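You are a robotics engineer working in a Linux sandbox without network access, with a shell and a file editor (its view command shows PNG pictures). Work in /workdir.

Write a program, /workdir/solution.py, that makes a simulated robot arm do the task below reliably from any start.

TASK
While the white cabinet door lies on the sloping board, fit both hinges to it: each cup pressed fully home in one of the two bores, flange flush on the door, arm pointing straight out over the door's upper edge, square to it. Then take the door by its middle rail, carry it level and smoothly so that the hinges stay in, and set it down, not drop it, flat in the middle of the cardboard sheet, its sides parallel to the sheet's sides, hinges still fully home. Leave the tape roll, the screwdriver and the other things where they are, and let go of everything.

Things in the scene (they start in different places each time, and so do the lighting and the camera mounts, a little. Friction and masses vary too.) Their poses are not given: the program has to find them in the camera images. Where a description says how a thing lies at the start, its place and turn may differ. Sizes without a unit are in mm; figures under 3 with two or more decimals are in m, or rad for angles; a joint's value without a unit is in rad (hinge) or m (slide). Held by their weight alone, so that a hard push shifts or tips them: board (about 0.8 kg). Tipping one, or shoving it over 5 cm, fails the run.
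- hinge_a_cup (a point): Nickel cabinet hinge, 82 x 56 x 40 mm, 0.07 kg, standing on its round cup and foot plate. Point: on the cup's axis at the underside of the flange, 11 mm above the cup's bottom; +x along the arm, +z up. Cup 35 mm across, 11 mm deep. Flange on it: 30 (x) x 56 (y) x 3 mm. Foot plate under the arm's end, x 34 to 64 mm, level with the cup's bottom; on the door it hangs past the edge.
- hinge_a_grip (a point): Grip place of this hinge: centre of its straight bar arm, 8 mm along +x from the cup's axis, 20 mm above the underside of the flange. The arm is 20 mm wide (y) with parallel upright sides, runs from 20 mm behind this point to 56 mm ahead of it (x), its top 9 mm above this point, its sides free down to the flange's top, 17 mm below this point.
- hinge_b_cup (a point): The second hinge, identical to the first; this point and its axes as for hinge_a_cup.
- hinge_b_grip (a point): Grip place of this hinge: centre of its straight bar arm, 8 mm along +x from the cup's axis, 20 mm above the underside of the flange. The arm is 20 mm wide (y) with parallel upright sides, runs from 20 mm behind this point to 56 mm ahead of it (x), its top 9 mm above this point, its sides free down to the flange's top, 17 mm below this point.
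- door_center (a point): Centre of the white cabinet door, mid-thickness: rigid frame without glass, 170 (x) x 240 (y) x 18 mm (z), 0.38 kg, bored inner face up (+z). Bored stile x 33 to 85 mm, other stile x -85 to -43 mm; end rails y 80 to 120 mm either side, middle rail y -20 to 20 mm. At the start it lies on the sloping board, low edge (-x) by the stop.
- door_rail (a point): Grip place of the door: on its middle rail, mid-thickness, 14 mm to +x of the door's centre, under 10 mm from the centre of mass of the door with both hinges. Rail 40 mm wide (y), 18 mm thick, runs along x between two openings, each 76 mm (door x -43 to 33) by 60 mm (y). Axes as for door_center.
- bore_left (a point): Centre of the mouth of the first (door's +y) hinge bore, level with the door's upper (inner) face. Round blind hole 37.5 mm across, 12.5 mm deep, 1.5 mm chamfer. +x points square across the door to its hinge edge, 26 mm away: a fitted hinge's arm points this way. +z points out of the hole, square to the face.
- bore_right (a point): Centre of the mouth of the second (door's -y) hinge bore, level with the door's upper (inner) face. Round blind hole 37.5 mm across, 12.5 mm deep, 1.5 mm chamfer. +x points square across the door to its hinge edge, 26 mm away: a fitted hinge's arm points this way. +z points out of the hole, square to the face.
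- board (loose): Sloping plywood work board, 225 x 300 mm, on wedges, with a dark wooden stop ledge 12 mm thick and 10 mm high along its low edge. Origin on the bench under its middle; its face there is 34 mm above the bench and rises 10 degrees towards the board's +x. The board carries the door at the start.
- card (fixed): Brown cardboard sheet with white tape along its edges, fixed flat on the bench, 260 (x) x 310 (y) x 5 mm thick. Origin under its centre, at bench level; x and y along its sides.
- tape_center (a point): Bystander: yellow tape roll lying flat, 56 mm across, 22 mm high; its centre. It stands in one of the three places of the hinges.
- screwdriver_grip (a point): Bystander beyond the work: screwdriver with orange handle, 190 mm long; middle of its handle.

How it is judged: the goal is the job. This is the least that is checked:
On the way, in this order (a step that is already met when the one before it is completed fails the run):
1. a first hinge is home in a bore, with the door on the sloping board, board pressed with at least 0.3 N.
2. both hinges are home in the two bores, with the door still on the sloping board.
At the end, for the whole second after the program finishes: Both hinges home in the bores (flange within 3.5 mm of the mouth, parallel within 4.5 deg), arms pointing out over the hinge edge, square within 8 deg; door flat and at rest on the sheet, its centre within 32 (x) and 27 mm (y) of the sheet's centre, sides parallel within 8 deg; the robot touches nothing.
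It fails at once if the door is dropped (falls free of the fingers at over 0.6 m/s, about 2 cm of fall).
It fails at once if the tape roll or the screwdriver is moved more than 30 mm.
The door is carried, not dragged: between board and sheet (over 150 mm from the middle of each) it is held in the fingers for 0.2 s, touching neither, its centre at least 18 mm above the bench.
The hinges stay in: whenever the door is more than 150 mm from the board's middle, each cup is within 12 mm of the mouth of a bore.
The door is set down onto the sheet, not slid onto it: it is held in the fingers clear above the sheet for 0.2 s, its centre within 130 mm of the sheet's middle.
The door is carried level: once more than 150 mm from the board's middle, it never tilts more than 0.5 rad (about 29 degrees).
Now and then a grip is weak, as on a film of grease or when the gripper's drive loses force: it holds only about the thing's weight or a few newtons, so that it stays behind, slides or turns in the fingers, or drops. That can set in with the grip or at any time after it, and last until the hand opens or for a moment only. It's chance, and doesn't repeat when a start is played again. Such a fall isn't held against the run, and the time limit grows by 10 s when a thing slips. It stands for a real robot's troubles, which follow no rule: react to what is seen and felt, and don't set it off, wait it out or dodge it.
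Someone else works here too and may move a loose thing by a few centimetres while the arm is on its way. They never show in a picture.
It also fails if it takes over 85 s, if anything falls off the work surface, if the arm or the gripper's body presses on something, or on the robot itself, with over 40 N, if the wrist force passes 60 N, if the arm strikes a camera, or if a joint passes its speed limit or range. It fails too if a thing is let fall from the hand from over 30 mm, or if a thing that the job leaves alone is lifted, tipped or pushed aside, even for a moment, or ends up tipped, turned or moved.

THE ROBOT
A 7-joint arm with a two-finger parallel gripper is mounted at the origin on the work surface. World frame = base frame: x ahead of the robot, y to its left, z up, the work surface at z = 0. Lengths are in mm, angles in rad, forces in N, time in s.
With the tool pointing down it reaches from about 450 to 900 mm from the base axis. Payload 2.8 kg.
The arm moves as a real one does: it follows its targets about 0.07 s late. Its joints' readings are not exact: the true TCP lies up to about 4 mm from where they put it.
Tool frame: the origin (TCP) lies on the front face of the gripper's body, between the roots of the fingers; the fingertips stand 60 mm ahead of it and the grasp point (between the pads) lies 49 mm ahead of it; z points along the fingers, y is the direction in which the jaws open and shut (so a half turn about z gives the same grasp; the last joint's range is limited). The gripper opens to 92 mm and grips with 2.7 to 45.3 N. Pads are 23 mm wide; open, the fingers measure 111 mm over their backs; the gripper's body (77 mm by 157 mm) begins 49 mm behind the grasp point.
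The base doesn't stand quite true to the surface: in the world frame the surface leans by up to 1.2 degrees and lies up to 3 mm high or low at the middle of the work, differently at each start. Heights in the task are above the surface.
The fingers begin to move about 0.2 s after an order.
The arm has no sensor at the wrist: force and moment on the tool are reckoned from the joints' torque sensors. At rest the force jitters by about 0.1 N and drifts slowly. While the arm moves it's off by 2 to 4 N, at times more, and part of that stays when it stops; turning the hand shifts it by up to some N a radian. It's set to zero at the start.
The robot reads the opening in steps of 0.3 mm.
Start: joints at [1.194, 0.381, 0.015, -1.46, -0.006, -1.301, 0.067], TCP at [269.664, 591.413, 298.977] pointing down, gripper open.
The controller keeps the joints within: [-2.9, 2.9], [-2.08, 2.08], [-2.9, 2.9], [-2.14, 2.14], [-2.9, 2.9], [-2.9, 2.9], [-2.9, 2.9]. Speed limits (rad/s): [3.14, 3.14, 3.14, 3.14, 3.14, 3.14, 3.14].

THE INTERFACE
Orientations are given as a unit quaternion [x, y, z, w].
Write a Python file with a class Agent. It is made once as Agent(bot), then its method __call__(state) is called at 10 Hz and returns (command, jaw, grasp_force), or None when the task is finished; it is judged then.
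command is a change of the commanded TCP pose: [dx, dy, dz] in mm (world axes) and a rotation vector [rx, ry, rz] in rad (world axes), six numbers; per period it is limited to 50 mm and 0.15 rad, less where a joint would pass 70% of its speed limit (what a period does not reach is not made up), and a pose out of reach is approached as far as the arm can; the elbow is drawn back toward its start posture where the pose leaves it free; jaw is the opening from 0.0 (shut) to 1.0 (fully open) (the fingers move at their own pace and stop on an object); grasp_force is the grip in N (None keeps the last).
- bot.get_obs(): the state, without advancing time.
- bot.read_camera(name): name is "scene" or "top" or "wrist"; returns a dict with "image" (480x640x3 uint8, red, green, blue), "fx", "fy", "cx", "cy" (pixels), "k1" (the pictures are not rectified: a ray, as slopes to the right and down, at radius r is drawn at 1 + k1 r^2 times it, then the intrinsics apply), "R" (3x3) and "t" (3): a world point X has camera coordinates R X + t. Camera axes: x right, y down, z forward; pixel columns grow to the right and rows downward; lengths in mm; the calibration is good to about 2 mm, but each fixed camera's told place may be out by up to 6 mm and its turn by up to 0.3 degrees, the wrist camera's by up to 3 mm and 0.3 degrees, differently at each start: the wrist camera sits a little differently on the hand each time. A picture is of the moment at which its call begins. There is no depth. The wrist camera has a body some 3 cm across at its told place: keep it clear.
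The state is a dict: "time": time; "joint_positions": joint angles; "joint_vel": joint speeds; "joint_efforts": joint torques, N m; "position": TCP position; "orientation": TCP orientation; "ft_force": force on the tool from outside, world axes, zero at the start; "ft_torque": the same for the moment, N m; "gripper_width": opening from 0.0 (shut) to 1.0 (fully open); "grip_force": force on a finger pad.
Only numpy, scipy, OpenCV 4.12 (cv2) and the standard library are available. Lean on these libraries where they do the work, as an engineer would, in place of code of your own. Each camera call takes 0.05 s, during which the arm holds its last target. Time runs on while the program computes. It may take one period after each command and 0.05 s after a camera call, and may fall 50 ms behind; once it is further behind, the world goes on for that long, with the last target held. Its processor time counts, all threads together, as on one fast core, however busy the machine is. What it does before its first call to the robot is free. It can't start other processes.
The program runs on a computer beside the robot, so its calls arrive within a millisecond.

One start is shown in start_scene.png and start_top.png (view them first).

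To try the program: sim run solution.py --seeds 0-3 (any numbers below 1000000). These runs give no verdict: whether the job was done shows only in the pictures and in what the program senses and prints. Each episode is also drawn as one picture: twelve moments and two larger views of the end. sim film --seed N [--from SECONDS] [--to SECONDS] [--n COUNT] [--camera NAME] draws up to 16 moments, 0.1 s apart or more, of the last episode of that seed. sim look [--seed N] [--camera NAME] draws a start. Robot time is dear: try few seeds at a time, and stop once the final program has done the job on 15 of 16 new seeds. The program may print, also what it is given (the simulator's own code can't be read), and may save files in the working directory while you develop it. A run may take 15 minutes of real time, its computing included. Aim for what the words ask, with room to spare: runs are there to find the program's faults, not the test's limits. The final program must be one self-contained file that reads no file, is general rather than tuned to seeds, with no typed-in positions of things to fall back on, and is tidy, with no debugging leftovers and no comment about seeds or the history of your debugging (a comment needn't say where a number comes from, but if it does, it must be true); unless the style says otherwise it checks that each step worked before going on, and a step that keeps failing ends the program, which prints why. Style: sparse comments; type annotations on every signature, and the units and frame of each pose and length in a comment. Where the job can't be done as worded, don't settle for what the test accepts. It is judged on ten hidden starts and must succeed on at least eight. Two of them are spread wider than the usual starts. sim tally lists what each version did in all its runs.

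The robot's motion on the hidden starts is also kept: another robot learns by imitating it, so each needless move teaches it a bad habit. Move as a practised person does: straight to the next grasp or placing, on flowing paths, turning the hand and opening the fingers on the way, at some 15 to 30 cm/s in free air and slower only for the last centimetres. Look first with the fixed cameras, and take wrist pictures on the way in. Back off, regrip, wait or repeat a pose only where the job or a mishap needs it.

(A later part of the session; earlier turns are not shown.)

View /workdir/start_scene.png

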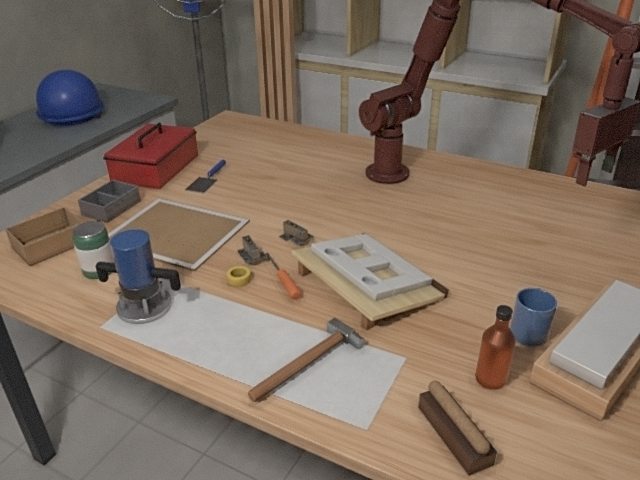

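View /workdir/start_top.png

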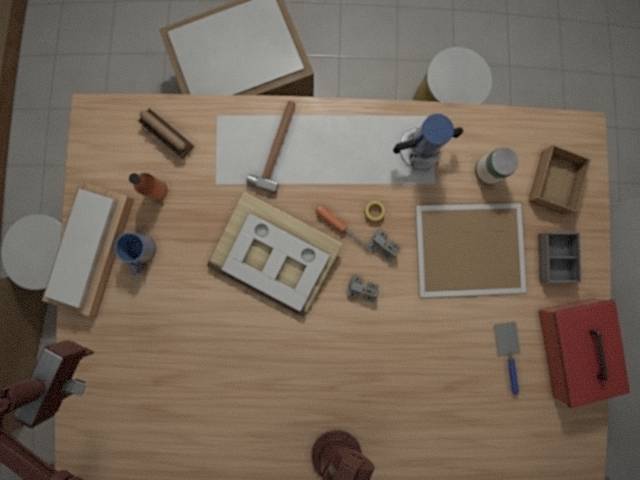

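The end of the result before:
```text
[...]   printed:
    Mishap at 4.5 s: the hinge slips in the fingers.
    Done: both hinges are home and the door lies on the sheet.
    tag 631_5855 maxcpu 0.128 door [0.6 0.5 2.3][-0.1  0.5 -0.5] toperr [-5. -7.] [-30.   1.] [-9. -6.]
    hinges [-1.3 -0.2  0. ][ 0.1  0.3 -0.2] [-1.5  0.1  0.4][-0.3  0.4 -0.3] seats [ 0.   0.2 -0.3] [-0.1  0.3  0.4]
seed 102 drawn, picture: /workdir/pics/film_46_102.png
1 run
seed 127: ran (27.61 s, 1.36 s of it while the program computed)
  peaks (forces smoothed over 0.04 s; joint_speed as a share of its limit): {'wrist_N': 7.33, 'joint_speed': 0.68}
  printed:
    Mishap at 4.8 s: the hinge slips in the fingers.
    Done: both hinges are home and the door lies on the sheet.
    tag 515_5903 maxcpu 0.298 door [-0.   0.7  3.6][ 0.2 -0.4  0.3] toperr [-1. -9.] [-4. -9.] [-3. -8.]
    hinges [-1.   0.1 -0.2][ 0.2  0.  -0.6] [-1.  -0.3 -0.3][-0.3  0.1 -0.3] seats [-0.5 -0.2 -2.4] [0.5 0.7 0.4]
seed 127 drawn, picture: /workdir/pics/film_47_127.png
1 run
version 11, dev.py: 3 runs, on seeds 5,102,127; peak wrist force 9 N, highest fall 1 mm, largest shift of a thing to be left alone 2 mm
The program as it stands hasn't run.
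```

```bash
cd /workdir && head -32 d/r_631_5855.txt | cut -c1-120; python3 show.py 631_5855 log 3.6 6.6; head -36 d/r_515_5903.txt | cut -c1-120; python3 show.py 515_5903 log 3.8 6.8; python3 -c "
import pickle
for k in range(16): print(k, '%.0f_%.0f' % tuple(abs(pickle.load(open(f'd/s{k}.pkl','rb'))['top']['t'][:2]*10)))"
```

```text
  0.49 pick_hinge
  2.09  pic 2 door True [394.95 209.47  38.73] [  1.26 -10.55   3.07] 0.94 427
  2.09  pic 2 hinge False [688.7   84.75  10.82] [  0.72  -0.56 150.  ] 0.0 0
  2.64  pic 3 hinge True [658.67  85.97   8.57] [  0.51  -0.12 150.79] 0.9 144
  2.85  pic 4 hinge True [658.55  86.11   8.72] [  0.44  -0.01 150.81] 0.92 169
  3.10  pic 5 hinge True [658.34  86.37   8.94] [  0.55   0.07 150.79] 0.96 233
  3.35  pic 6 hinge True [658.21  86.5    9.1 ] [  0.67   0.16 150.76] 0.96 246
  4.20 insert_hinge
  4.50  pic 7 heldH True [ -8.06   0.07 -40.73] [-0.17  0.53  0.24] 0.94 203
  4.50  pic 7 door False [394.95 209.47  38.73] [  1.26 -10.55   3.07] 0.94 427
  4.50 MISHAP in insert_hinge the hinge slips in the fingers
  4.50 let_go
  5.05 pick_hinge
  5.35  pic 8 hinge True [656.31  84.96   9.12] [  0.77   0.15 150.78] 0.97 252
  5.60  pic 9 hinge True [656.26  84.93   9.07] [  0.75   0.21 150.76] 0.96 254
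  5.85  pic 10 hinge True [656.29  84.91   9.05] [  0.73   0.17 150.79] 0.94 239
  6.60 insert_hinge
  6.90  pic 11 heldH True [ -9.23  -0.12 -18.77] [-0.13  0.19  0.46] 0.92 182
  6.90  pic 11 door False [394.95 209.47  38.73] [  1.26 -10.55   3.07] 0.94 427
  7.45  pic 12 heldH True [ -9.25  -0.08 -18.83] [-0.13  0.1   0.43] 0.89 184
  7.45  pic 12 door False [394.95 209.47  38.73] [  1.26 -10.55   3.07] 0.94 427
  8.00  pic 13 heldH True [ -9.28  -0.01 -18.72] [-0.07  0.02  0.42] 0.9 185
  8.00  pic 13 door True [394.33 209.49  38.94] [  1.21 -10.52   3.  ] 0.83 151
  8.55  pic 14 heldH True [ -9.35  -0.01 -18.61] [-0.04  0.11  0.4 ] 0.92 185
  8.55  pic 14 door True [394.13 209.6   39.21] [  1.22 -10.5    3.05] 0.75 169
  9.00  pic 15 heldH True [ -9.44  -0.   -18.57] [-0.    0.24  0.38] 0.89 184
  9.00  pic 15 door True [393.61 209.35  39.15] [  1.18 -10.49   3.16] 0.88 106
  9.25  pic 16 heldH True [ -9.47  -0.01 -18.47] [0.03 0.29 0.35] 0.89 184
  9.25  pic 16 door True [393.65 209.46  39.36] [  1.19 -10.49   3.11] 0.89 129
  9.50  pic 17 heldH True [ -9.46  -0.01 -18.4 ] [0.04 0.3  0.33] 0.87 182
  9.50  pic 17 door True [393.59 209.65  39.57] [  1.15 -10.46   3.01] 0.88 181
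  9.75  pic 18 heldH True [ -9.43  -0.02 -18.37] [0.05 0.28 0.32] 0.88 183
3.60 [654.84  89.3   53.53] [ -4.37   1.35 -16.24] 2.63 F [ 1.08 -0.16 -0.2 ] w38.1 g0.0 q [ 0.01 -1.62 -2.45] 0.000
3.70 [652.39  90.25  44.06] [ -1.95   0.42 -11.39] 2.63 F [-0.94  0.04  0.59] w38.1 g0.0 q [ 0.01 -1.62 -2.45] 0.000
3.80 [651.98  91.89  37.85] [-1.56 -1.23 -8.38] 2.63 F [ 1.03 -0.32  0.83] w38.1 g0.0 q [ 0.01 -1.63 -2.45] 0.000
3.90 [652.17  91.09  33.74] [-1.75 -0.43 -4.57] 2.63 F [ 0.53 -0.11 -0.44] w38.1 g0.0 q [ 0.01 -1.63 -2.45] 0.000
4.00 [652.21  90.25  31.53] [-1.8   0.42 -2.37] 2.63 F [-0.1  -0.21  0.56] w38.1 g0.0 q [ 0.01 -1.63 -2.45] 0.000
4.10 [652.5   89.79  31.37] [-2.08  0.87 -2.2 ] 2.63 F [-0.41  0.09  0.89] w22.0 g0.0 q [ 0.01 -1.63 -2.45] 0.000
4.20 [652.65  89.58  31.37] [ 0.02 -0.07  4.54] 2.63 F [-0.18  0.3   1.51] w19.8 g22.0 q [ 0.01 -1.63 -2.45] 0.002
4.30 [652.66  89.38  31.37] [ 0.05 -0.06 16.  ] 2.63 F [0.47 0.12 0.48] w19.8 g22.0 q [ 0.01 -1.63 -2.45] 0.001
4.40 [650.74  88.75  36.14] [ 2.03  0.28 28.56] 2.63 F [ 1.15 -0.07 -0.47] w20.1 g2.5 q [ 0.01 -1.63 -2.45] 0.000
4.50 [649.88  88.36  50.3 ] [ 2.93  0.53 23.06] 2.63 F [ 0.25 -0.97 -1.18] w14.8 g0.0 q [ 0.01 -1.62 -2.45] 0.014
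4.65 [653.65  88.91  67.58] [-0.83 -0.08  9.25] 2.63 F [ 1.55 -0.89 -1.21] w0.5 g0.0 q [ 0.01 -1.61 -2.45] 0.000
4.75 [652.3   88.53  74.17] [0.52 0.31 2.65] 2.63 F [ 0.96 -0.08 -0.31] w0.5 g0.0 q [ 0.01 -1.61 -2.45] 0.000
4.85 [652.76  88.42  76.63] [0.06 0.41 0.19] 2.63 F [ 0.92 -0.42 -0.43] w0.5 g0.0 q [ 0.01 -1.61 -2.45] 0.000
4.95 [652.72  88.33  76.64] [0.1  0.5  0.19] 2.63 F [ 0.78 -0.52 -0.23] w0.5 g0.0 q [ 0.01 -1.61 -2.45] 0.000
5.05 [652.72  88.13  76.63] [0.11 0.63 4.73] 2.63 F [ 1.04 -0.37 -0.56] w16.4 g0.0 q [ 0.01 -1.61 -2.45] 0.001
5.15 [652.5   88.12  77.82] [ 0.38  0.45 15.  ] 2.63 F [ 0.78 -0.4  -1.34] w34.6 g0.0 q [ 0.01 -1.6  -2.45] 0.000
5.25 [652.44  88.27  84.81] [ 0.48  0.12 19.48] 2.63 F [ 0.68 -0.24 -1.72] w37.6 g0.0 q [ 0.01 -1.6  -2.45] 0.000
5.35 [653.21  88.21  96.9 ] [-1.97  0.91  9.49] 2.63 F [ 0.77  0.63 -0.11] w37.8 g0.0 q [ 0.01 -1.59 -2.45] 0.011
5.50 [654.7   88.4  106.05] [-4.55  0.63 -8.88] 2.63 F [ 0.34 -0.61 -0.56] w38.1 g0.0 q [ 0.01 -1.59 -2.44] 0.001
5.60 [653.77  88.35 105.17] [ -4.59   0.47 -24.31] 2.63 F [ 0.2  -0.88  0.61] w38.1 g0.0 q [ 0.01 -1.59 -2.44] 0.011
5.75 [651.72  88.45  93.66] [ -3.08   0.26 -31.06] 2.63 F [0.78 0.68 1.35] w38.1 g0.0 q [ 0.01 -1.6  -2.44] 0.001
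5.85 [650.57  88.74  75.34] [ -2.     0.09 -25.41] 2.63 F [ 0.59 -0.21  0.56] w38.1 g0.0 q [ 0.01 -1.62 -2.44] 0.011
6.00 [648.44  88.46  57.55] [  0.1    0.46 -16.28] 2.63 F [-1.01 -0.32  0.98] w38.1 g0.0 q [ 0.01 -1.63 -2.44] 0.000
6.10 [649.17  88.79  46.54] [ -0.66   0.19 -11.2 ] 2.63 F [ 0.91  0.02 -0.15] w38.1 g0.0 q [ 0.01 -1.64 -2.44] 0.000
6.20 [647.41  88.46  38.44] [ 1.1   0.57 -7.15] 2.63 F [ 0.63 -0.69  0.56] w38.1 g0.0 q [ 0.01 -1.64 -2.44] 0.001
6.30 [647.67  88.52  33.13] [ 0.83  0.54 -4.  ] 2.63 F [0.18 0.41 1.17] w38.1 g0.0 q [ 0.01 -1.64 -2.44] 0.000
6.40 [647.88  88.49  29.86] [ 0.62  0.56 -0.73] 2.63 F [ 0.56 -0.07  0.36] w38.1 g0.0 q [ 0.01 -1.64 -2.44] 0.000
6.50 [647.95  88.47  28.5 ] [0.54 0.58 0.62] 2.63 F [ 0.77 -0.22  0.69] w22.0 g0.0 q [ 0.01 -1.64 -2.44] 0.000
6.60 [648.09  88.48  28.52] [ 0.02 -0.05  4.54] 2.63 F [ 0.13 -1.01  0.73] w20.1 g22.0 q [ 0.01 -1.64 -2.44] 0.001
  0.45 pick_hinge
  1.05  pic 2 door True [424.31 341.58  34.69] [  2.01 -10.42  10.07] 0.55 449
  1.05  pic 2 hinge False [454.13  39.86   4.43] [ 0.26 -0.57 47.14] 0.0 0
  2.10  pic 3 hinge False [454.13  39.86   4.43] [ 0.26 -0.57 47.14] 0.0 0
  2.35  pic 4 hinge False [454.13  39.86   4.43] [ 0.26 -0.57 47.14] 0.0 0
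  2.57  pic 5 hinge False [454.13  39.86   4.43] [ 0.26 -0.57 47.14] 0.0 0
  2.79  pic 6 hinge True [450.44  30.93   5.28] [ 0.12 -0.08 47.06] 0.56 211
  3.02  pic 7 hinge True [448.76  33.24   5.96] [ 0.05  0.01 47.45] 0.58 229
  3.26  pic 8 hinge False [448.76  33.24   5.96] [ 0.05  0.01 47.45] 0.58 229
  3.49  pic 9 hinge True [449.55  33.45   5.36] [ 0.26 -0.06 47.35] 0.69 249
  3.73  pic 10 hinge True [449.14  34.19   6.28] [ 0.27 -0.06 47.35] 0.87 237
  4.48 insert_hinge
  4.78  pic 11 heldH True [ -5.76   0.14 -34.25] [ 0.08 -0.49 -0.14] 0.9 206
  4.78  pic 11 door False [424.31 341.58  34.69] [  2.01 -10.42  10.07] 0.55 449
  4.78 MISHAP in insert_hinge the hinge slips in the fingers
  4.78 let_go
  5.33 pick_hinge
  5.63  pic 12 hinge True [448.58  31.36   8.83] [ 0.19  0.05 46.92] 0.93 250
  5.88  pic 13 hinge True [448.58  31.42   8.12] [ 0.24  0.07 46.98] 0.95 253
  6.13  pic 14 hinge True [448.6   31.22   7.18] [ 0.25  0.1  46.97] 0.91 239
  6.88 insert_hinge
  7.18  pic 15 heldH True [ -9.2    0.07 -18.57] [0.36 0.02 0.07] 0.91 187
  7.18  pic 15 door False [424.31 341.58  34.69] [  2.01 -10.42  10.07] 0.55 449
  7.73  pic 16 heldH True [ -9.04   0.07 -18.55] [ 0.41 -0.27  0.06] 0.91 186
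  7.73  pic 16 door True [422.86 347.12  37.95] [  2.7  -10.76   9.56] 0.63 140
  8.28  pic 17 heldH True [ -8.8    0.07 -18.6 ] [ 0.46 -0.65  0.03] 0.88 185
  8.28  pic 17 door True [423.39 347.33  39.27] [  2.85 -11.46   9.31] 0.61 277
  8.53  pic 18 heldH True [ -9.31   0.06 -18.77] [ 0.52  0.36 -0.  ] 0.95 185
  8.53  pic 18 door True [423.29 347.64  39.56] [  2.37 -11.47   9.56] 0.76 320
  8.78  pic 19 heldH True [-10.01   0.03 -18.78] [ 0.54  1.83 -0.01] 0.84 183
  8.78  pic 19 door True [423.57 347.47  38.96] [  2.54 -11.41   9.76] 0.78 273
  9.03  pic 20 heldH True [-10.56   0.04 -18.9 ] [ 0.55  2.75 -0.01] 0.9 182
  9.03  pic 20 door True [423.53 346.41  36.87] [  2.57 -11.29   9.77] 0.79 228
  9.28  pic 21 heldH True [-10.68   0.04 -18.96] [ 0.55  2.96 -0.01] 0.9 182
  9.28  pic 21 door True [423.43 345.31  35.62] [  2.5  -11.21   9.75] 0.9 193
 10.83  pic 22 heldH True [-11.72   0.08 -18.4 ] [ 0.47  2.74 -0.02] 0.74 182
3.88 [456.09  29.74  46.75] [-0.82 10.87 -9.53] 0.83 F [ 1.17 -0.57  0.31] w38.1 g0.0 q [-0.41 -2.06 -0.83] 0.001
3.98 [457.23  31.74  37.5 ] [-1.99  8.94 -5.76] 0.83 F [ 1.53 -1.9   0.88] w38.1 g0.0 q [-0.4  -2.07 -0.84] 0.001
4.08 [456.71  34.3   31.32] [-1.48  6.4  -3.36] 0.83 F [ 2.62 -0.74 -0.79] w38.1 g0.0 q [-0.39 -2.07 -0.84] 0.000
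4.18 [456.47  35.98  26.83] [-1.25  4.73 -0.53] 0.83 F [ 1.28  0.3  -0.18] w38.1 g0.0 q [-0.39 -2.07 -0.84] 0.001
4.28 [456.2   36.47  23.86] [-0.98  4.24  2.44] 0.83 F [ 0.15 -0.89 -1.06] w38.1 g0.0 q [-0.39 -2.07 -0.84] 0.000
4.38 [455.72  36.17  22.87] [-0.49  4.53  3.44] 0.83 F [ 0.65 -0.61 -1.03] w22.0 g0.1 q [-0.39 -2.07 -0.84] 0.000
4.48 [455.69  35.99  22.86] [ 0.   -0.01  4.54] 0.82 F [ 1.13 -0.21  0.09] w20.1 g22.0 q [-0.39 -2.07 -0.85] 0.000
4.58 [455.77  35.97  23.23] [-0.08 -0.03 15.64] 0.82 F [ 1.75 -0.31 -1.37] w20.1 g22.0 q [-0.39 -2.07 -0.84] 0.000
4.68 [452.93  35.42  29.11] [ 2.77  0.48 28.26] 0.82 F [ 1.09 -0.54 -2.39] w20.1 g1.5 q [-0.39 -2.07 -0.84] 0.001
4.78 [452.9   35.27  43.66] [ 2.81  0.6  22.96] 0.82 F [ 0.89 -0.7  -2.26] w20.1 g1.4 q [-0.4  -2.06 -0.82] 0.015
4.93 [456.01  36.88  59.99] [-0.31 -1.01 10.33] 0.82 F [ 0.95 -1.08 -2.5 ] w1.1 g0.0 q [-0.42 -2.05 -0.81] 0.000
5.03 [455.86  36.83  67.14] [-0.16 -0.96  3.18] 0.82 F [ 2.08 -0.4  -1.33] w0.5 g0.0 q [-0.42 -2.05 -0.8 ] 0.001
5.13 [456.74  36.46  69.85] [-1.03 -0.6   0.47] 0.82 F [ 0.99 -0.34 -0.34] w0.5 g0.0 q [-0.42 -2.05 -0.8 ] 0.000
5.23 [456.48  36.17  69.96] [-0.78 -0.31  0.36] 0.82 F [ 0.27 -0.48 -0.38] w0.5 g0.0 q [-0.42 -2.05 -0.8 ] 0.000
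5.33 [456.41  35.86  69.97] [-0.7  -0.01  4.88] 0.82 F [ 0.85 -0.12 -0.34] w16.4 g0.0 q [-0.42 -2.05 -0.8 ] 0.002
5.43 [456.28  35.15  71.67] [-0.57  0.68 14.66] 0.82 F [ 0.1   0.04 -1.48] w34.6 g0.0 q [-0.42 -2.04 -0.8 ] 0.000
5.53 [456.09  33.97  78.84] [-0.38  1.83 19.7 ] 0.82 F [ 1.19 -1.15 -0.1 ] w37.6 g0.0 q [-0.43 -2.04 -0.79] 0.000
5.63 [456.7   34.76  90.73] [-1.35  3.18 11.99] 0.82 F [ 0.91  0.71 -0.38] w37.8 g0.0 q [-0.43 -2.03 -0.78] 0.016
5.78 [456.64  36.76 100.27] [-1.59  1.73 -4.41] 0.82 F [ 0.81  0.92 -2.37] w38.1 g0.0 q [-0.44 -2.02 -0.77] 0.000
5.88 [456.2   38.4  100.89] [ -1.36  -0.19 -19.52] 0.82 F [ 0.97 -1.34 -1.49] w38.1 g0.0 q [-0.44 -2.02 -0.77] 0.012
6.03 [458.37  40.11  92.08] [ -3.65  -2.29 -28.9 ] 0.82 F [ 2.22 -0.04  0.43] w38.1 g0.0 q [-0.44 -2.03 -0.78] 0.000
6.13 [457.24  39.76  75.75] [ -2.49  -2.05 -26.29] 0.82 F [1.2  0.51 0.16] w38.1 g0.0 q [-0.43 -2.04 -0.79] 0.011
6.28 [455.14  37.3   58.14] [ -0.38   0.39 -17.91] 0.82 F [ 0.75 -0.05  1.75] w38.1 g0.0 q [-0.42 -2.05 -0.81] 0.000
6.38 [456.    37.41  46.28] [ -1.22   0.28 -12.28] 0.82 F [ 0.99 -0.14  0.36] w38.1 g0.0 q [-0.41 -2.06 -0.82] 0.000
6.48 [455.34  37.5   37.69] [-0.56  0.2  -7.93] 0.82 F [-0.12  0.15 -0.44] w38.1 g0.0 q [-0.41 -2.07 -0.83] 0.000
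6.58 [455.19  37.64  32.11] [-0.41  0.07 -4.9 ] 0.82 F [1.26 0.81 0.43] w38.1 g0.0 q [-0.4  -2.07 -0.83] 0.001
6.68 [455.03  37.79  28.47] [-0.25 -0.08 -1.26] 0.82 F [1.38 0.09 0.49] w38.1 g0.0 q [-0.4  -2.07 -0.84] 0.001
6.78 [454.9   37.85  26.92] [-0.12 -0.14  0.29] 0.82 F [ 1.17 -0.3   0.1 ] w22.0 g0.0 q [-0.4  -2.07 -0.84] 0.000
0 570_5839
1 656_5640
2 445_5869
3 790_5790
4 661_5871
5 312_5802
6 426_5864
7 649_5704
8 597_5798
9 759_5887
10 535_5819
11 782_5782
12 356_5590
13 720_5794
14 692_5709
15 436_5589
```

```bash
cd /workdir && tail -n +37 d/r_515_5903.txt | cut -c1-120; python3 show.py 515_5903 2 5 7 10 17 20; python3 -c "
from dv import *
d=load('515_5903');print(twist(d['mount']))"
```

View /workdir/v.png

```text
 10.83  pic 22 door True [423.34 345.28  35.47] [  2.45 -11.15   9.72] 0.72 164
 11.18 pick_hinge
 12.48  pic 23 hinge False [647.44  72.67   6.52] [ 0.26 -0.57 62.87] 0.0 0
 12.78  pic 24 hinge True [644.24  65.11   7.77] [-0.02 -0.54 64.9 ] 0.55 208
 13.00  pic 25 hinge True [643.96  65.36   7.99] [-0.05 -0.55 64.78] 0.56 225
 13.22  pic 26 hinge False [643.96  65.36   7.99] [-0.05 -0.55 64.78] 0.56 225
 13.47  pic 27 hinge True [644.82  64.82   7.58] [ 0.39  0.36 65.37] 0.61 240
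 13.68  pic 28 hinge True [644.42  66.65   7.93] [ 0.24  0.19 65.15] 0.87 244
 13.93  pic 29 hinge True [643.74  66.49   8.79] [ 0.18  0.12 64.82] 0.9 216
 14.88 insert_hinge
 15.18  pic 30 heldH True [ -4.85   0.21 -18.58] [ 0.25  0.08 -0.12] 0.95 197
 15.18  pic 30 door False [423.34 345.28  35.47] [  2.45 -11.15   9.72] 0.72 164
 15.72  pic 31 heldH True [ -4.9    0.19 -18.54] [ 0.26  0.17 -0.09] 0.93 197
 15.72  pic 31 door False [423.34 345.28  35.47] [  2.45 -11.15   9.72] 0.72 164
 15.97  pic 32 heldH True [ -4.91   0.16 -18.52] [ 0.26  0.21 -0.07] 0.91 197
 15.97  pic 32 door False [423.34 345.28  35.47] [  2.45 -11.15   9.72] 0.72 164
 16.23  pic 33 heldH True [ -4.9    0.12 -18.54] [ 0.24  0.17 -0.07] 0.9 197
 16.23  pic 33 door True [422.05 346.11  36.04] [  2.39 -11.1    9.72] 0.59 150
 16.48  pic 34 heldH True [ -4.91   0.1  -18.5 ] [ 0.23  0.21 -0.05] 0.91 197
 16.48  pic 34 door True [422.06 347.08  37.88] [  2.52 -10.5    9.68] 0.72 139
 16.73  pic 35 heldH True [ -4.9    0.07 -18.44] [ 0.21  0.22 -0.04] 0.91 197
 16.73  pic 35 door True [422.35 345.94  37.55] [ 2.23 -9.94  9.9 ] 0.68 135
 17.88  pic 36 heldH True [ -4.93   0.04 -18.44] [ 0.17  0.25 -0.05] 0.91 197
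 17.88  pic 36 door True [422.28 345.48  37.45] [ 2.16 -9.57  9.98] 0.92 108
 18.23 pick_door
 18.43  pic 37 door True [421.87 345.22  37.7 ] [ 2.14 -9.35 10.04] 0.88 114
 18.68  pic 38 door True [421.57 345.83  38.36] [ 2.05 -9.26 10.16] 0.93 159
 18.93  pic 39 door True [420.83 345.64  37.33] [ 2.2  -9.53 10.2 ] 0.77 207
 18.93  pic 39 hinge True [464.57 424.78  54.52] [ 2.09 -9.97 10.5 ] 0.61 197
 18.93  pic 39 hinge True [489.92 287.56  56.22] [ 2.14 -9.73 10.07] 0.68 254
 19.20  pic 40 door True [421.87 345.36  35.53] [  2.13 -10.37  10.16] 0.93 243
 19.20  pic 40 hinge True [465.37 424.33  54.59] [  2.   -10.8   10.17] 0.92 197
 19.20  pic 40 hinge True [490.06 287.35  55.58] [  2.05 -10.66  10.08] 0.85 244
 19.45  pic 41 door True [422.38 345.44  34.69] [  1.91 -10.97  10.15] 0.93 266
 19.45  pic 41 hinge True [465.76 424.23  53.83] [  1.93 -11.28   9.82] 0.89 207
 19.45  pic 41 hinge True [490.78 287.41  52.76] [  1.54 -11.03  10.4 ] 0.66 219
 19.66  pic 42 door True [422.73 345.29  34.57] [  1.9  -11.22  10.18] 0.98 227
 19.66  pic 42 hinge True [466.23 423.76  54.27] [  1.95 -11.37   9.61] 0.82 197
 19.66  pic 42 hinge True [491.1  286.93  54.35] [  1.64 -11.22  10.08] 0.83 215
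 20.41 place_door
 20.71  pic 43 heldD True [-17.21  -0.16  -2.88] [ 0.26 -0.14  0.02] 0.91 137
 24.36  pic 44 heldD True [-17.19  -0.13  -3.21] [ 0.43 -0.39  0.03] 0.93 135
 24.61  pic 45 heldD True [-17.17  -0.21  -3.01] [ 0.46 -0.33  0.02] 0.88 133
 26.16  pic 46 door True [ 457.48 -351.57   10.46] [ 0.44 -0.95 -7.31] 0.97 296
 26.16  pic 46 hinge True [ 523.73 -289.54   20.82] [ 0.61 -0.93 -7.96] 0.94 211
 26.16  pic 46 hinge True [ 505.91 -428.71   19.41] [ 0.18 -0.83 -7.6 ] 0.93 217
[ 0.94 -0.16 -1.63 -0.   -0.    0.  ]
```

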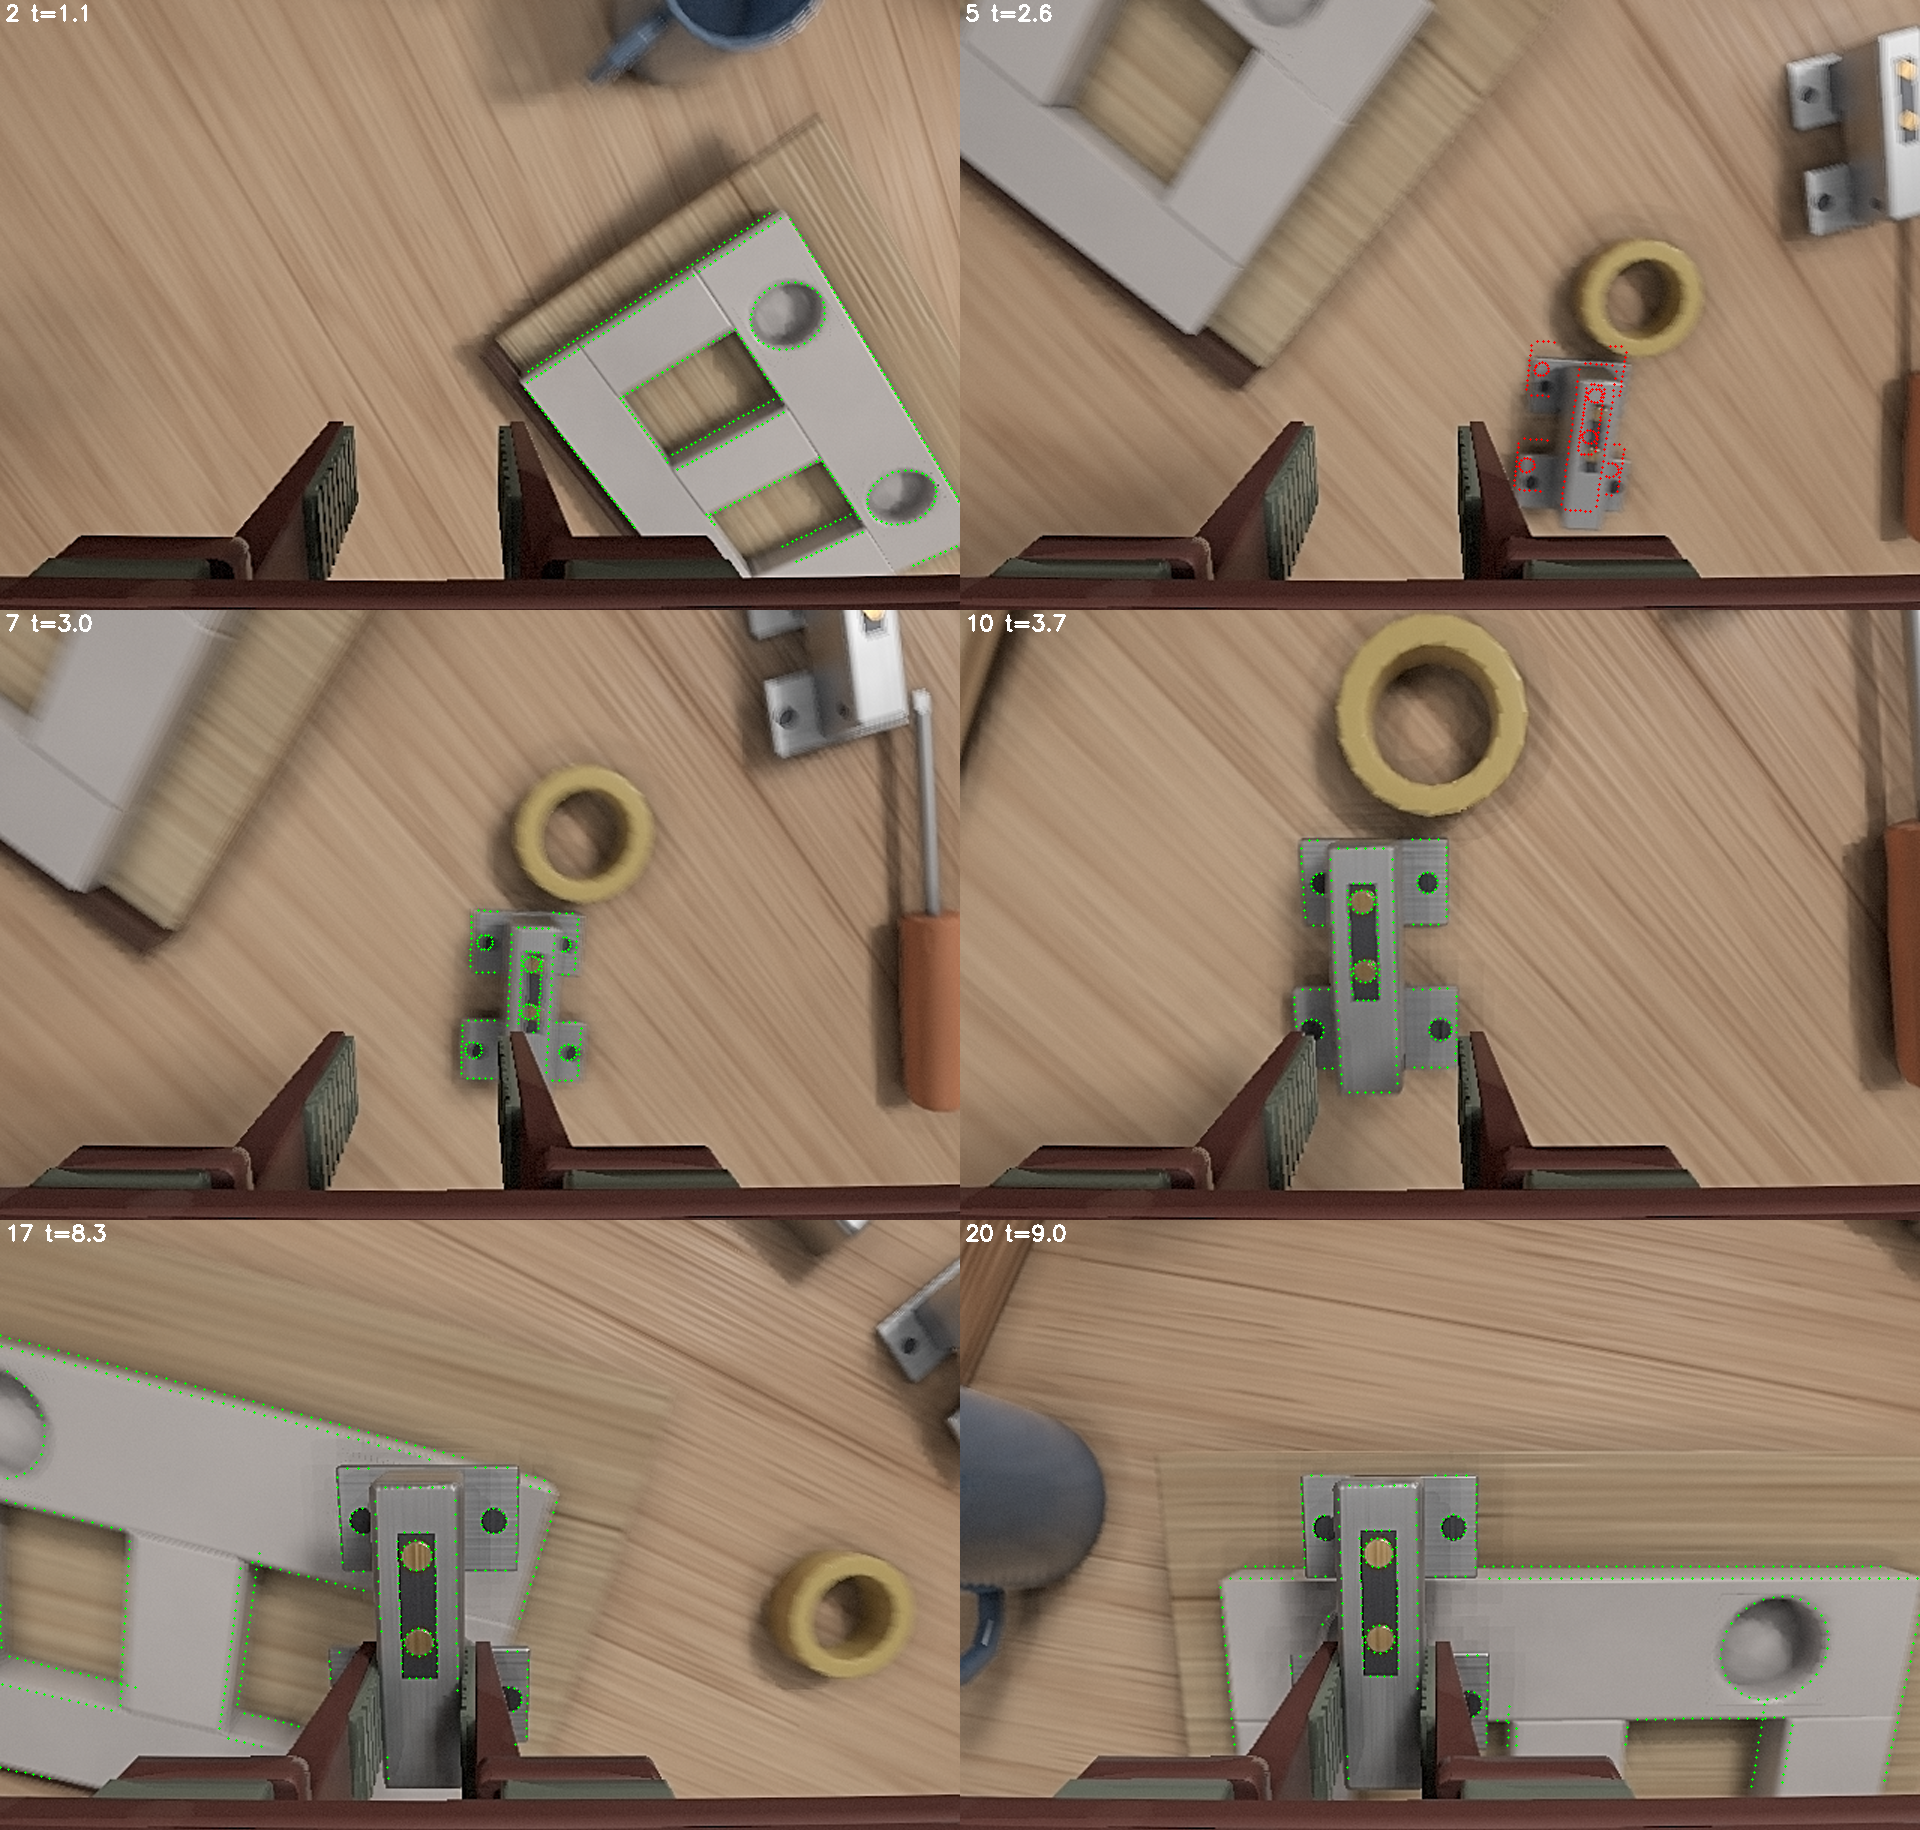

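```bash
cd /workdir && python3 show.py 515_5903 log 1.5 4.0; echo; python3 show.py 515_5903 log 12 15.2; echo;  python3 show.py 515_5903 log 7.5 11.2; cat g.py; python3 g.py 515_5903 631_5855 649_5704 598_5942 720_5574 721_5812
```

```text
1.50 [342.19 387.38 206.85] [ 14.29 -45.58 -11.39] 0.99 F [ 0.78  1.08 -0.19] w38.1 g0.0 q [-0.13 -1.83 -0.12] 0.001
1.60 [352.02 359.77 200.78] [ 14.2  -45.76 -11.37] 0.98 F [-0.11 -0.06 -1.14] w38.1 g0.0 q [-0.16 -1.87 -0.15] 0.003
1.70 [361.85 331.99 194.72] [ 14.12 -45.78 -11.35] 0.96 F [ 0.4   0.54 -0.85] w38.1 g0.0 q [-0.18 -1.9  -0.19] 0.000
1.80 [371.65 304.15 188.7 ] [ 14.05 -45.73 -11.36] 0.95 F [ 0.94 -0.83 -0.47] w38.1 g0.0 q [-0.2  -1.93 -0.23] 0.000
1.90 [381.46 276.34 182.68] [ 13.99 -45.71 -11.38] 0.93 F [ 0.43  0.35 -1.37] w38.1 g0.0 q [-0.23 -1.95 -0.27] 0.001
2.00 [391.24 248.51 176.61] [ 13.95 -45.68 -11.33] 0.92 F [ 0.34 -0.08 -1.24] w38.1 g0.0 q [-0.26 -1.97 -0.31] 0.000
2.10 [401.02 220.78 170.69] [ 13.92 -45.74 -11.45] 0.9 F [ 1.11  0.32 -0.93] w38.1 g0.0 q [-0.28 -1.99 -0.36] 0.138
2.25 [409.36 194.15 165.14] [ 15.32 -46.9  -11.94] 0.88 F [-2.17  4.79 -0.7 ] w38.1 g0.0 q [-0.31 -2.   -0.42] 0.000
2.35 [419.84 167.74 159.62] [ 14.46 -47.92 -14.08] 0.87 F [-0.46  0.87  0.03] w38.1 g0.0 q [-0.34 -2.01 -0.47] 0.139
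2.57 [429.86 141.56 151.89] [ 13.62 -47.94 -17.96] 0.85 F [ 0.76  1.76 -0.59] w38.1 g0.0 q [-0.36 -2.01 -0.53] 0.140
2.79 [439.05 113.86 141.94] [ 10.81 -47.79 -24.77] 0.84 F [-0.25  2.45  0.7 ] w38.1 g0.0 q [-0.38 -2.01 -0.59] 0.139
3.02 [448.09  85.18 127.9 ] [  5.15 -35.83 -31.33] 0.83 F [0.27 0.59 0.68] w38.1 g0.0 q [-0.4  -2.02 -0.66] 0.144
3.26 [453.98  57.43 109.  ] [  0.95 -15.92 -34.86] 0.83 F [ 1.01 -0.14  2.24] w38.1 g0.0 q [-0.42 -2.03 -0.73] 0.173
3.49 [457.37  40.77  86.39] [ -1.84  -0.72 -29.79] 0.83 F [0.24 1.59 0.25] w38.1 g0.0 q [-0.42 -2.04 -0.78] 0.171
3.73 [458.02  33.05  63.74] [ -2.67   7.4  -18.57] 0.83 F [ 1.78 -0.11 -0.13] w38.1 g0.0 q [-0.42 -2.05 -0.81] 0.018
3.88 [456.09  29.74  46.75] [-0.82 10.87 -9.53] 0.83 F [ 1.17 -0.57  0.31] w38.1 g0.0 q [-0.41 -2.06 -0.83] 0.001
3.98 [457.23  31.74  37.5 ] [-1.99  8.94 -5.76] 0.83 F [ 1.53 -1.9   0.88] w38.1 g0.0 q [-0.4  -2.07 -0.84] 0.001

12.08 [516.4  322.68 121.12] [ 24.23 -44.49  -0.32] 0.55 F [ 1.92 -0.64 -1.45] w38.1 g0.0 q [-0.18 -1.81  0.24] 0.000
12.18 [530.91 294.94 120.86] [ 24.27 -42.99  -0.11] 0.63 F [ 2.17  0.57 -0.9 ] w38.1 g0.0 q [-0.16 -1.81  0.1 ] 0.000
12.28 [546.24 267.9  122.29] [ 23.49 -42.19  -1.58] 0.7 F [1.21 0.31 0.13] w38.1 g0.0 q [-0.14 -1.8  -0.04] 0.001
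12.38 [560.71 241.93 122.63] [ 23.56 -42.46  -1.97] 0.77 F [ 1.77 -0.08 -0.36] w38.1 g0.0 q [-0.12 -1.78 -0.17] 0.000
12.48 [575.2  215.79 122.69] [ 23.61 -42.55  -2.09] 0.85 F [ 1.75  0.93 -0.5 ] w38.1 g0.0 q [-0.11 -1.76 -0.31] 0.203
12.78 [588.26 196.61 121.84] [ 23.41 -53.1   -2.4 ] 0.94 F [-0.5   2.43 -1.4 ] w38.1 g0.0 q [-0.09 -1.73 -0.45] 0.161
13.00 [602.28 169.65 120.81] [ 22.66 -53.57  -6.67] 1.01 F [-0.92  4.17 -0.35] w38.1 g0.0 q [-0.07 -1.71 -0.59] 0.192
13.22 [616.48 137.68 118.1 ] [ 19.87 -43.89 -14.87] 1.07 F [-0.67  5.05 -0.24] w38.1 g0.0 q [-0.06 -1.68 -0.73] 0.147
13.37 [630.61 103.27 111.15] [ 12.89 -23.05 -22.98] 1.11 F [ 0.47 -2.26  0.68] w38.1 g0.0 q [-0.05 -1.66 -0.84] 0.001
13.47 [640.62  90.59  98.5 ] [  6.92 -16.92 -29.23] 1.13 F [ 1.81 -0.73 -0.35] w38.1 g0.0 q [-0.04 -1.64 -0.92] 0.197
13.68 [647.45  75.94  82.17] [  0.57  -1.94 -27.97] 1.14 F [ 0.79 -3.39  1.15] w38.1 g0.0 q [-0.03 -1.63 -0.97] 0.014
13.82 [650.04  70.03  64.39] [ -1.92   4.39 -20.54] 1.14 F [ 1.02 -0.15  0.13] w38.1 g0.0 q [-0.02 -1.63 -0.99] 0.000
13.93 [651.97  69.55  51.85] [ -4.18   4.95 -14.56] 1.13 F [-0.59 -1.46 -1.86] w38.1 g0.0 q [-0.02 -1.63 -0.99] 0.017
14.07 [649.88  69.12  41.8 ] [-2.21  5.42 -9.19] 1.13 F [0.64 0.44 1.16] w38.1 g0.0 q [-0.02 -1.64 -0.99] 0.002
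14.18 [650.16  68.95  36.05] [-2.51  5.61 -6.64] 1.13 F [ 0.56 -0.44 -0.43] w38.1 g0.0 q [-0.02 -1.64 -0.99] 0.000
14.28 [650.1   68.98  31.74] [-2.47  5.59 -2.95] 1.13 F [-0.38 -1.4   0.4 ] w38.1 g0.0 q [-0.02 -1.64 -0.98] 0.000
14.38 [649.57  69.17  29.32] [-1.94  5.4  -0.53] 1.13 F [ 0.44 -0.97 -0.71] w38.1 g0.0 q [-0.01 -1.65 -0.98] 0.000
14.47 [648.91  69.45  28.97] [-1.28  5.12 -0.18] 1.13 F [ 0.48 -0.23 -0.52] w22.0 g0.1 q [-0.01 -1.65 -0.98] 0.000
14.57 [648.82  69.54  28.97] [-3.62  1.7   0.51] 1.14 F [-0.29 -1.35  1.06] w20.1 g22.0 q [-0.01 -1.65 -0.98] 0.002
14.68 [648.78  69.65  28.88] [-10.81   4.99   1.62] 1.14 F [ 0.81 -2.04  5.01] w20.1 g22.0 q [-0.01 -1.65 -0.98] 0.000
14.78 [643.79  72.03  28.85] [-9.44  4.31  2.17] 1.14 F [ 2.47 -1.08  3.22] w20.1 g22.0 q [-0.01 -1.66 -0.97] 0.000
14.88 [636.52  76.42  28.85] [-2.17 -0.09  6.71] 1.14 F [ 1.75 -1.08 -0.9 ] w20.1 g22.0 q [-0.01 -1.68 -0.97] 0.002
14.97 [631.75  79.82  30.39] [ 2.62 -3.53 16.64] 1.14 F [-0.39  0.14 -1.06] w20.1 g22.0 q [-0.01 -1.68 -0.97] 0.002
15.07 [632.29  78.71  36.87] [ 2.1  -2.49 28.56] 1.14 F [ 0.55 -0.04 -2.37] w20.1 g22.0 q [-0.01 -1.68 -0.97] 0.000
15.18 [631.58  76.94  51.13] [ 1.5   1.04 31.61] 1.13 F [ 0.47  0.07 -3.43] w20.1 g22.0 q [-0.01 -1.68 -0.97] 0.026

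7.53 [456.19  57.51  97.52] [ 0.47 42.07 14.29] 0.72 F [ 2.14 -0.52 -1.59] w20.1 g8.7 q [-0.44 -2.02 -0.69] 0.000
7.63 [456.82  80.14 107.03] [ 0.6  49.3   7.42] 0.67 F [ 1.74 -1.83 -1.04] w20.1 g8.7 q [-0.44 -2.01 -0.6 ] 0.000
7.73 [456.47 108.05 112.32] [ 1.5  52.25  3.38] 0.61 F [ 0.8  -1.43 -1.11] w20.1 g8.7 q [-0.44 -2.01 -0.48] 0.044
7.88 [457.59 137.33 115.7 ] [ 0.97 53.64  0.7 ] 0.56 F [ 1.94 -2.58 -1.71] w20.1 g8.7 q [-0.44 -2.   -0.36] 0.000
7.98 [458.13 168.1  116.84] [ 1.06 53.39  0.11] 0.5 F [ 1.36  0.9  -0.79] w20.1 g8.7 q [-0.43 -1.98 -0.24] 0.000
8.08 [457.97 201.44 117.54] [ 1.88 50.51 -0.12] 0.45 F [ 0.9  -0.33 -1.02] w20.1 g8.7 q [-0.42 -1.97 -0.13] 0.001
8.18 [459.   230.75 118.08] [ 1.5  51.6  -0.21] 0.4 F [ 1.73 -0.37 -1.18] w20.1 g8.7 q [-0.41 -1.94 -0.02] 0.000
8.28 [460.31 259.99 118.57] [ 0.96 52.69  0.65] 0.34 F [ 1.56 -1.78 -1.27] w20.1 g8.7 q [-0.4  -1.92  0.1 ] 0.062
8.43 [461.08 290.84 119.27] [ 0.99 52.19  0.46] 0.29 F [ 4.24 -2.75 -1.62] w20.1 g8.7 q [-0.4  -1.89  0.21] 0.000
8.53 [462.67 319.52 120.55] [ 0.24 53.91 -1.74] 0.24 F [ 1.68 -0.16 -1.65] w20.1 g8.7 q [-0.39 -1.86  0.31] 0.021
8.68 [463.42 351.16 120.48] [ 0.52 46.78 -4.19] 0.2 F [ 3.41 -2.16 -1.36] w20.1 g8.7 q [-0.39 -1.83  0.42] 0.000
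8.78 [463.82 379.27 119.04] [ 1.41 35.65 -6.98] 0.18 F [ 2.27 -1.62 -0.95] w20.1 g8.7 q [-0.38 -1.8   0.52] 0.017
8.93 [464.28 402.79 115.51] [ 2.4  21.74 -9.9 ] 0.17 F [ 2.54 -0.48 -1.37] w20.1 g8.7 q [-0.38 -1.77  0.59] 0.001
9.03 [465.67 416.   110.7 ] [  2.24   9.2  -12.05] 0.17 F [ 2.44 -1.27 -0.86] w20.1 g8.7 q [-0.37 -1.76  0.64] 0.014
9.18 [467.76 425.51 104.84] [  0.83  -0.44 -10.07] 0.17 F [2.96 0.99 0.45] w20.1 g8.7 q [-0.37 -1.76  0.66] 0.001
9.28 [469.89 425.42  99.38] [-0.63 -0.96 -9.  ] 0.17 F [ 2.27 -0.27 -0.76] w20.1 g8.7 q [-0.36 -1.77  0.67] 0.020
9.43 [470.84 424.88  94.31] [-0.94 -0.6  -7.7 ] 0.17 F [2.87 0.09 1.02] w20.1 g8.7 q [-0.35 -1.77  0.68] 0.000
9.53 [470.96 424.35  89.73] [-0.53 -0.09 -6.08] 0.17 F [ 3.64 -0.71 -0.72] w20.1 g8.7 q [-0.35 -1.78  0.68] 0.000
9.63 [471.23 424.28  85.95] [-0.44 -0.   -4.29] 0.17 F [ 2.38 -0.82 -0.12] w20.1 g8.7 q [-0.34 -1.78  0.69] 0.000
9.73 [471.66 424.2   83.18] [-0.64  0.11 -2.79] 0.17 F [ 2.41  0.79 -0.84] w20.1 g8.7 q [-0.33 -1.79  0.69] 0.000
9.83 [471.96 424.25  81.41] [-0.74  0.09 -2.09] 0.17 F [ 2.42 -1.38 -0.16] w20.1 g8.7 q [-0.33 -1.79  0.69] 0.000
9.93 [472.17 424.37  80.2 ] [-0.94 -0.03 -1.  ] 0.17 F [ 2.21 -0.55  0.08] w20.1 g8.7 q [-0.32 -1.79  0.7 ] 0.000
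10.03 [472.22 424.3   79.17] [-0.84  0.06 -0.55] 0.17 F [ 1.57 -0.5  -1.37] w20.1 g8.7 q [-0.31 -1.79  0.7 ] 0.000
10.13 [472.24 424.19  78.14] [-0.71  0.2  -0.1 ] 0.17 F [ 1.95  0.   -1.  ] w20.1 g8.7 q [-0.31 -1.79  0.7 ] 0.000
10.23 [472.55 424.3   77.45] [-0.88  0.12  0.01] 0.17 F [2.03 0.29 0.5 ] w20.1 g8.7 q [-0.3  -1.79  0.71] 0.001
10.33 [472.73 424.29  76.98] [-0.91  0.15 -0.11] 0.17 F [ 1.29 -0.23  0.18] w20.1 g8.7 q [-0.3  -1.79  0.71] 0.000
10.43 [472.84 424.29  76.74] [-0.87  0.18 -0.44] 0.17 F [ 1.7  -0.57  0.12] w20.1 g8.7 q [-0.29 -1.79  0.71] 0.000
10.53 [472.96 424.33  76.42] [-0.85  0.16 -0.71] 0.17 F [ 0.89 -0.14  0.78] w20.1 g8.7 q [-0.29 -1.8   0.72] 0.000
10.63 [473.11 424.38  76.06] [-0.85  0.13 -0.93] 0.17 F [ 1.45 -0.57  0.56] w20.1 g8.7 q [-0.28 -1.8   0.72] 0.000
10.73 [473.22 424.46  75.61] [-0.81  0.08 -1.05] 0.17 F [ 1.32 -0.89  1.02] w20.1 g8.7 q [-0.28 -1.8   0.72] 0.000
10.83 [473.41 424.51  75.09] [-1.    0.03 -0.53] 0.17 F [ 1.7  -0.69  0.79] w20.1 g8.7 q [-0.27 -1.8   0.72] 0.019
10.98 [473.45 424.62  74.78] [-1.04 -0.08 -0.22] 0.17 F [ 1.39 -0.06  0.98] w20.1 g8.7 q [-0.27 -1.8   0.73] 0.000
11.08 [473.42 424.61  74.72] [-1.01 -0.07 -0.17] 0.17 F [1.39 0.58 1.12] w20.1 g8.7 q [-0.26 -1.8   0.73] 0.000
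11.18 [473.24 424.74  74.55] [-1.94 -0.39  4.39] 0.17 F [ 2.16 -0.22  0.34] w33.5 g0.0 q [-0.26 -1.8   0.73] 0.002
from dv import *
import sys
for tag in sys.argv[1:]:
    d=pickle.load(open(f'd/r_{tag}.pkl','rb'));L=d['log'];ev=[(float(l.split()[0]),l.split()[1]) for l in d['txt'] if ' pic ' not in l]+[(L[-1][0]['time'],'end')]
    print(tag,[f'{b[0]-a[0]:.1f}' for a,b in zip(ev,ev[1:])])
    for a,b in zip(ev,ev[1:]):
        seg=[l for l in L if a[0]<l[0]['time']<=b[0]+.01 and l[2] is not None]
        if a[1] in('insert_hinge','pick_door','pick_hinge') and seg:
            import solution as S
            G=S.to_pose(seg[-3][2]);o=np.array([(inv(G)@tool(l[0])@[0,0,49,1])[:3] for l in seg[:-3]][-14:])[::-1]
            k=np.argsort(o[:,2]);print('  ',a[1],*[np.array([np.interp(h,o[k,2],o[k,j]) for j in(0,1)]).round(1) for h in((14,11,8,2) if a[1][0]=='i' else (25,15,8,3))],'maxF',max(np.linalg.norm(l[0]['ft_force']-seg[-12][0]['ft_force']) for l in seg[-12:]).round(1))
515_5903 ['4.0', '0.3', '0.0', '0.5', '1.5', '4.3', '3.7', '3.3', '2.2', '5.7']
   pick_hinge [-6.4 -7.8] [-6.1 -7.7] [-4.4 -6.4] [-3.2 -4.8] maxF 4.7
Traceback (most recent call last):
  File "/workdir/g.py", line 11, in <module>
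    k=np.argsort(o[:,2]);print('  ',a[1],*[np.array([np.interp(h,o[k,2],o[k,j]) for j in(0,1)]).round(1) for h in((14,11,8,2) if a[1][0]=='i' else (25,15,8,3))],'maxF',max(np.linalg.norm(l[0]['ft_force']-seg[-12][0]['ft_force']) for l in seg[-12:]).round(1))
                                                                                                                                                                        ~~~^^^^^^^^^^^^^^^^^^^^^^^^^^^^^^^^^^^^^^^^^^^^^^^^^^^^^^^^^^^^^^^^^^^^^^^^^^^^^
  File "/workdir/g.py", line 11, in <genexpr>
    k=np.argsort(o[:,2]);print('  ',a[1],*[np.array([np.interp(h,o[k,2],o[k,j]) for j in(0,1)]).round(1) for h in((14,11,8,2) if a[1][0]=='i' else (25,15,8,3))],'maxF',max(np.linalg.norm(l[0]['ft_force']-seg[-12][0]['ft_force']) for l in seg[-12:]).round(1))
                                                                                                                                                                                                            ~~~^^^^^
IndexError: list index out of range
```

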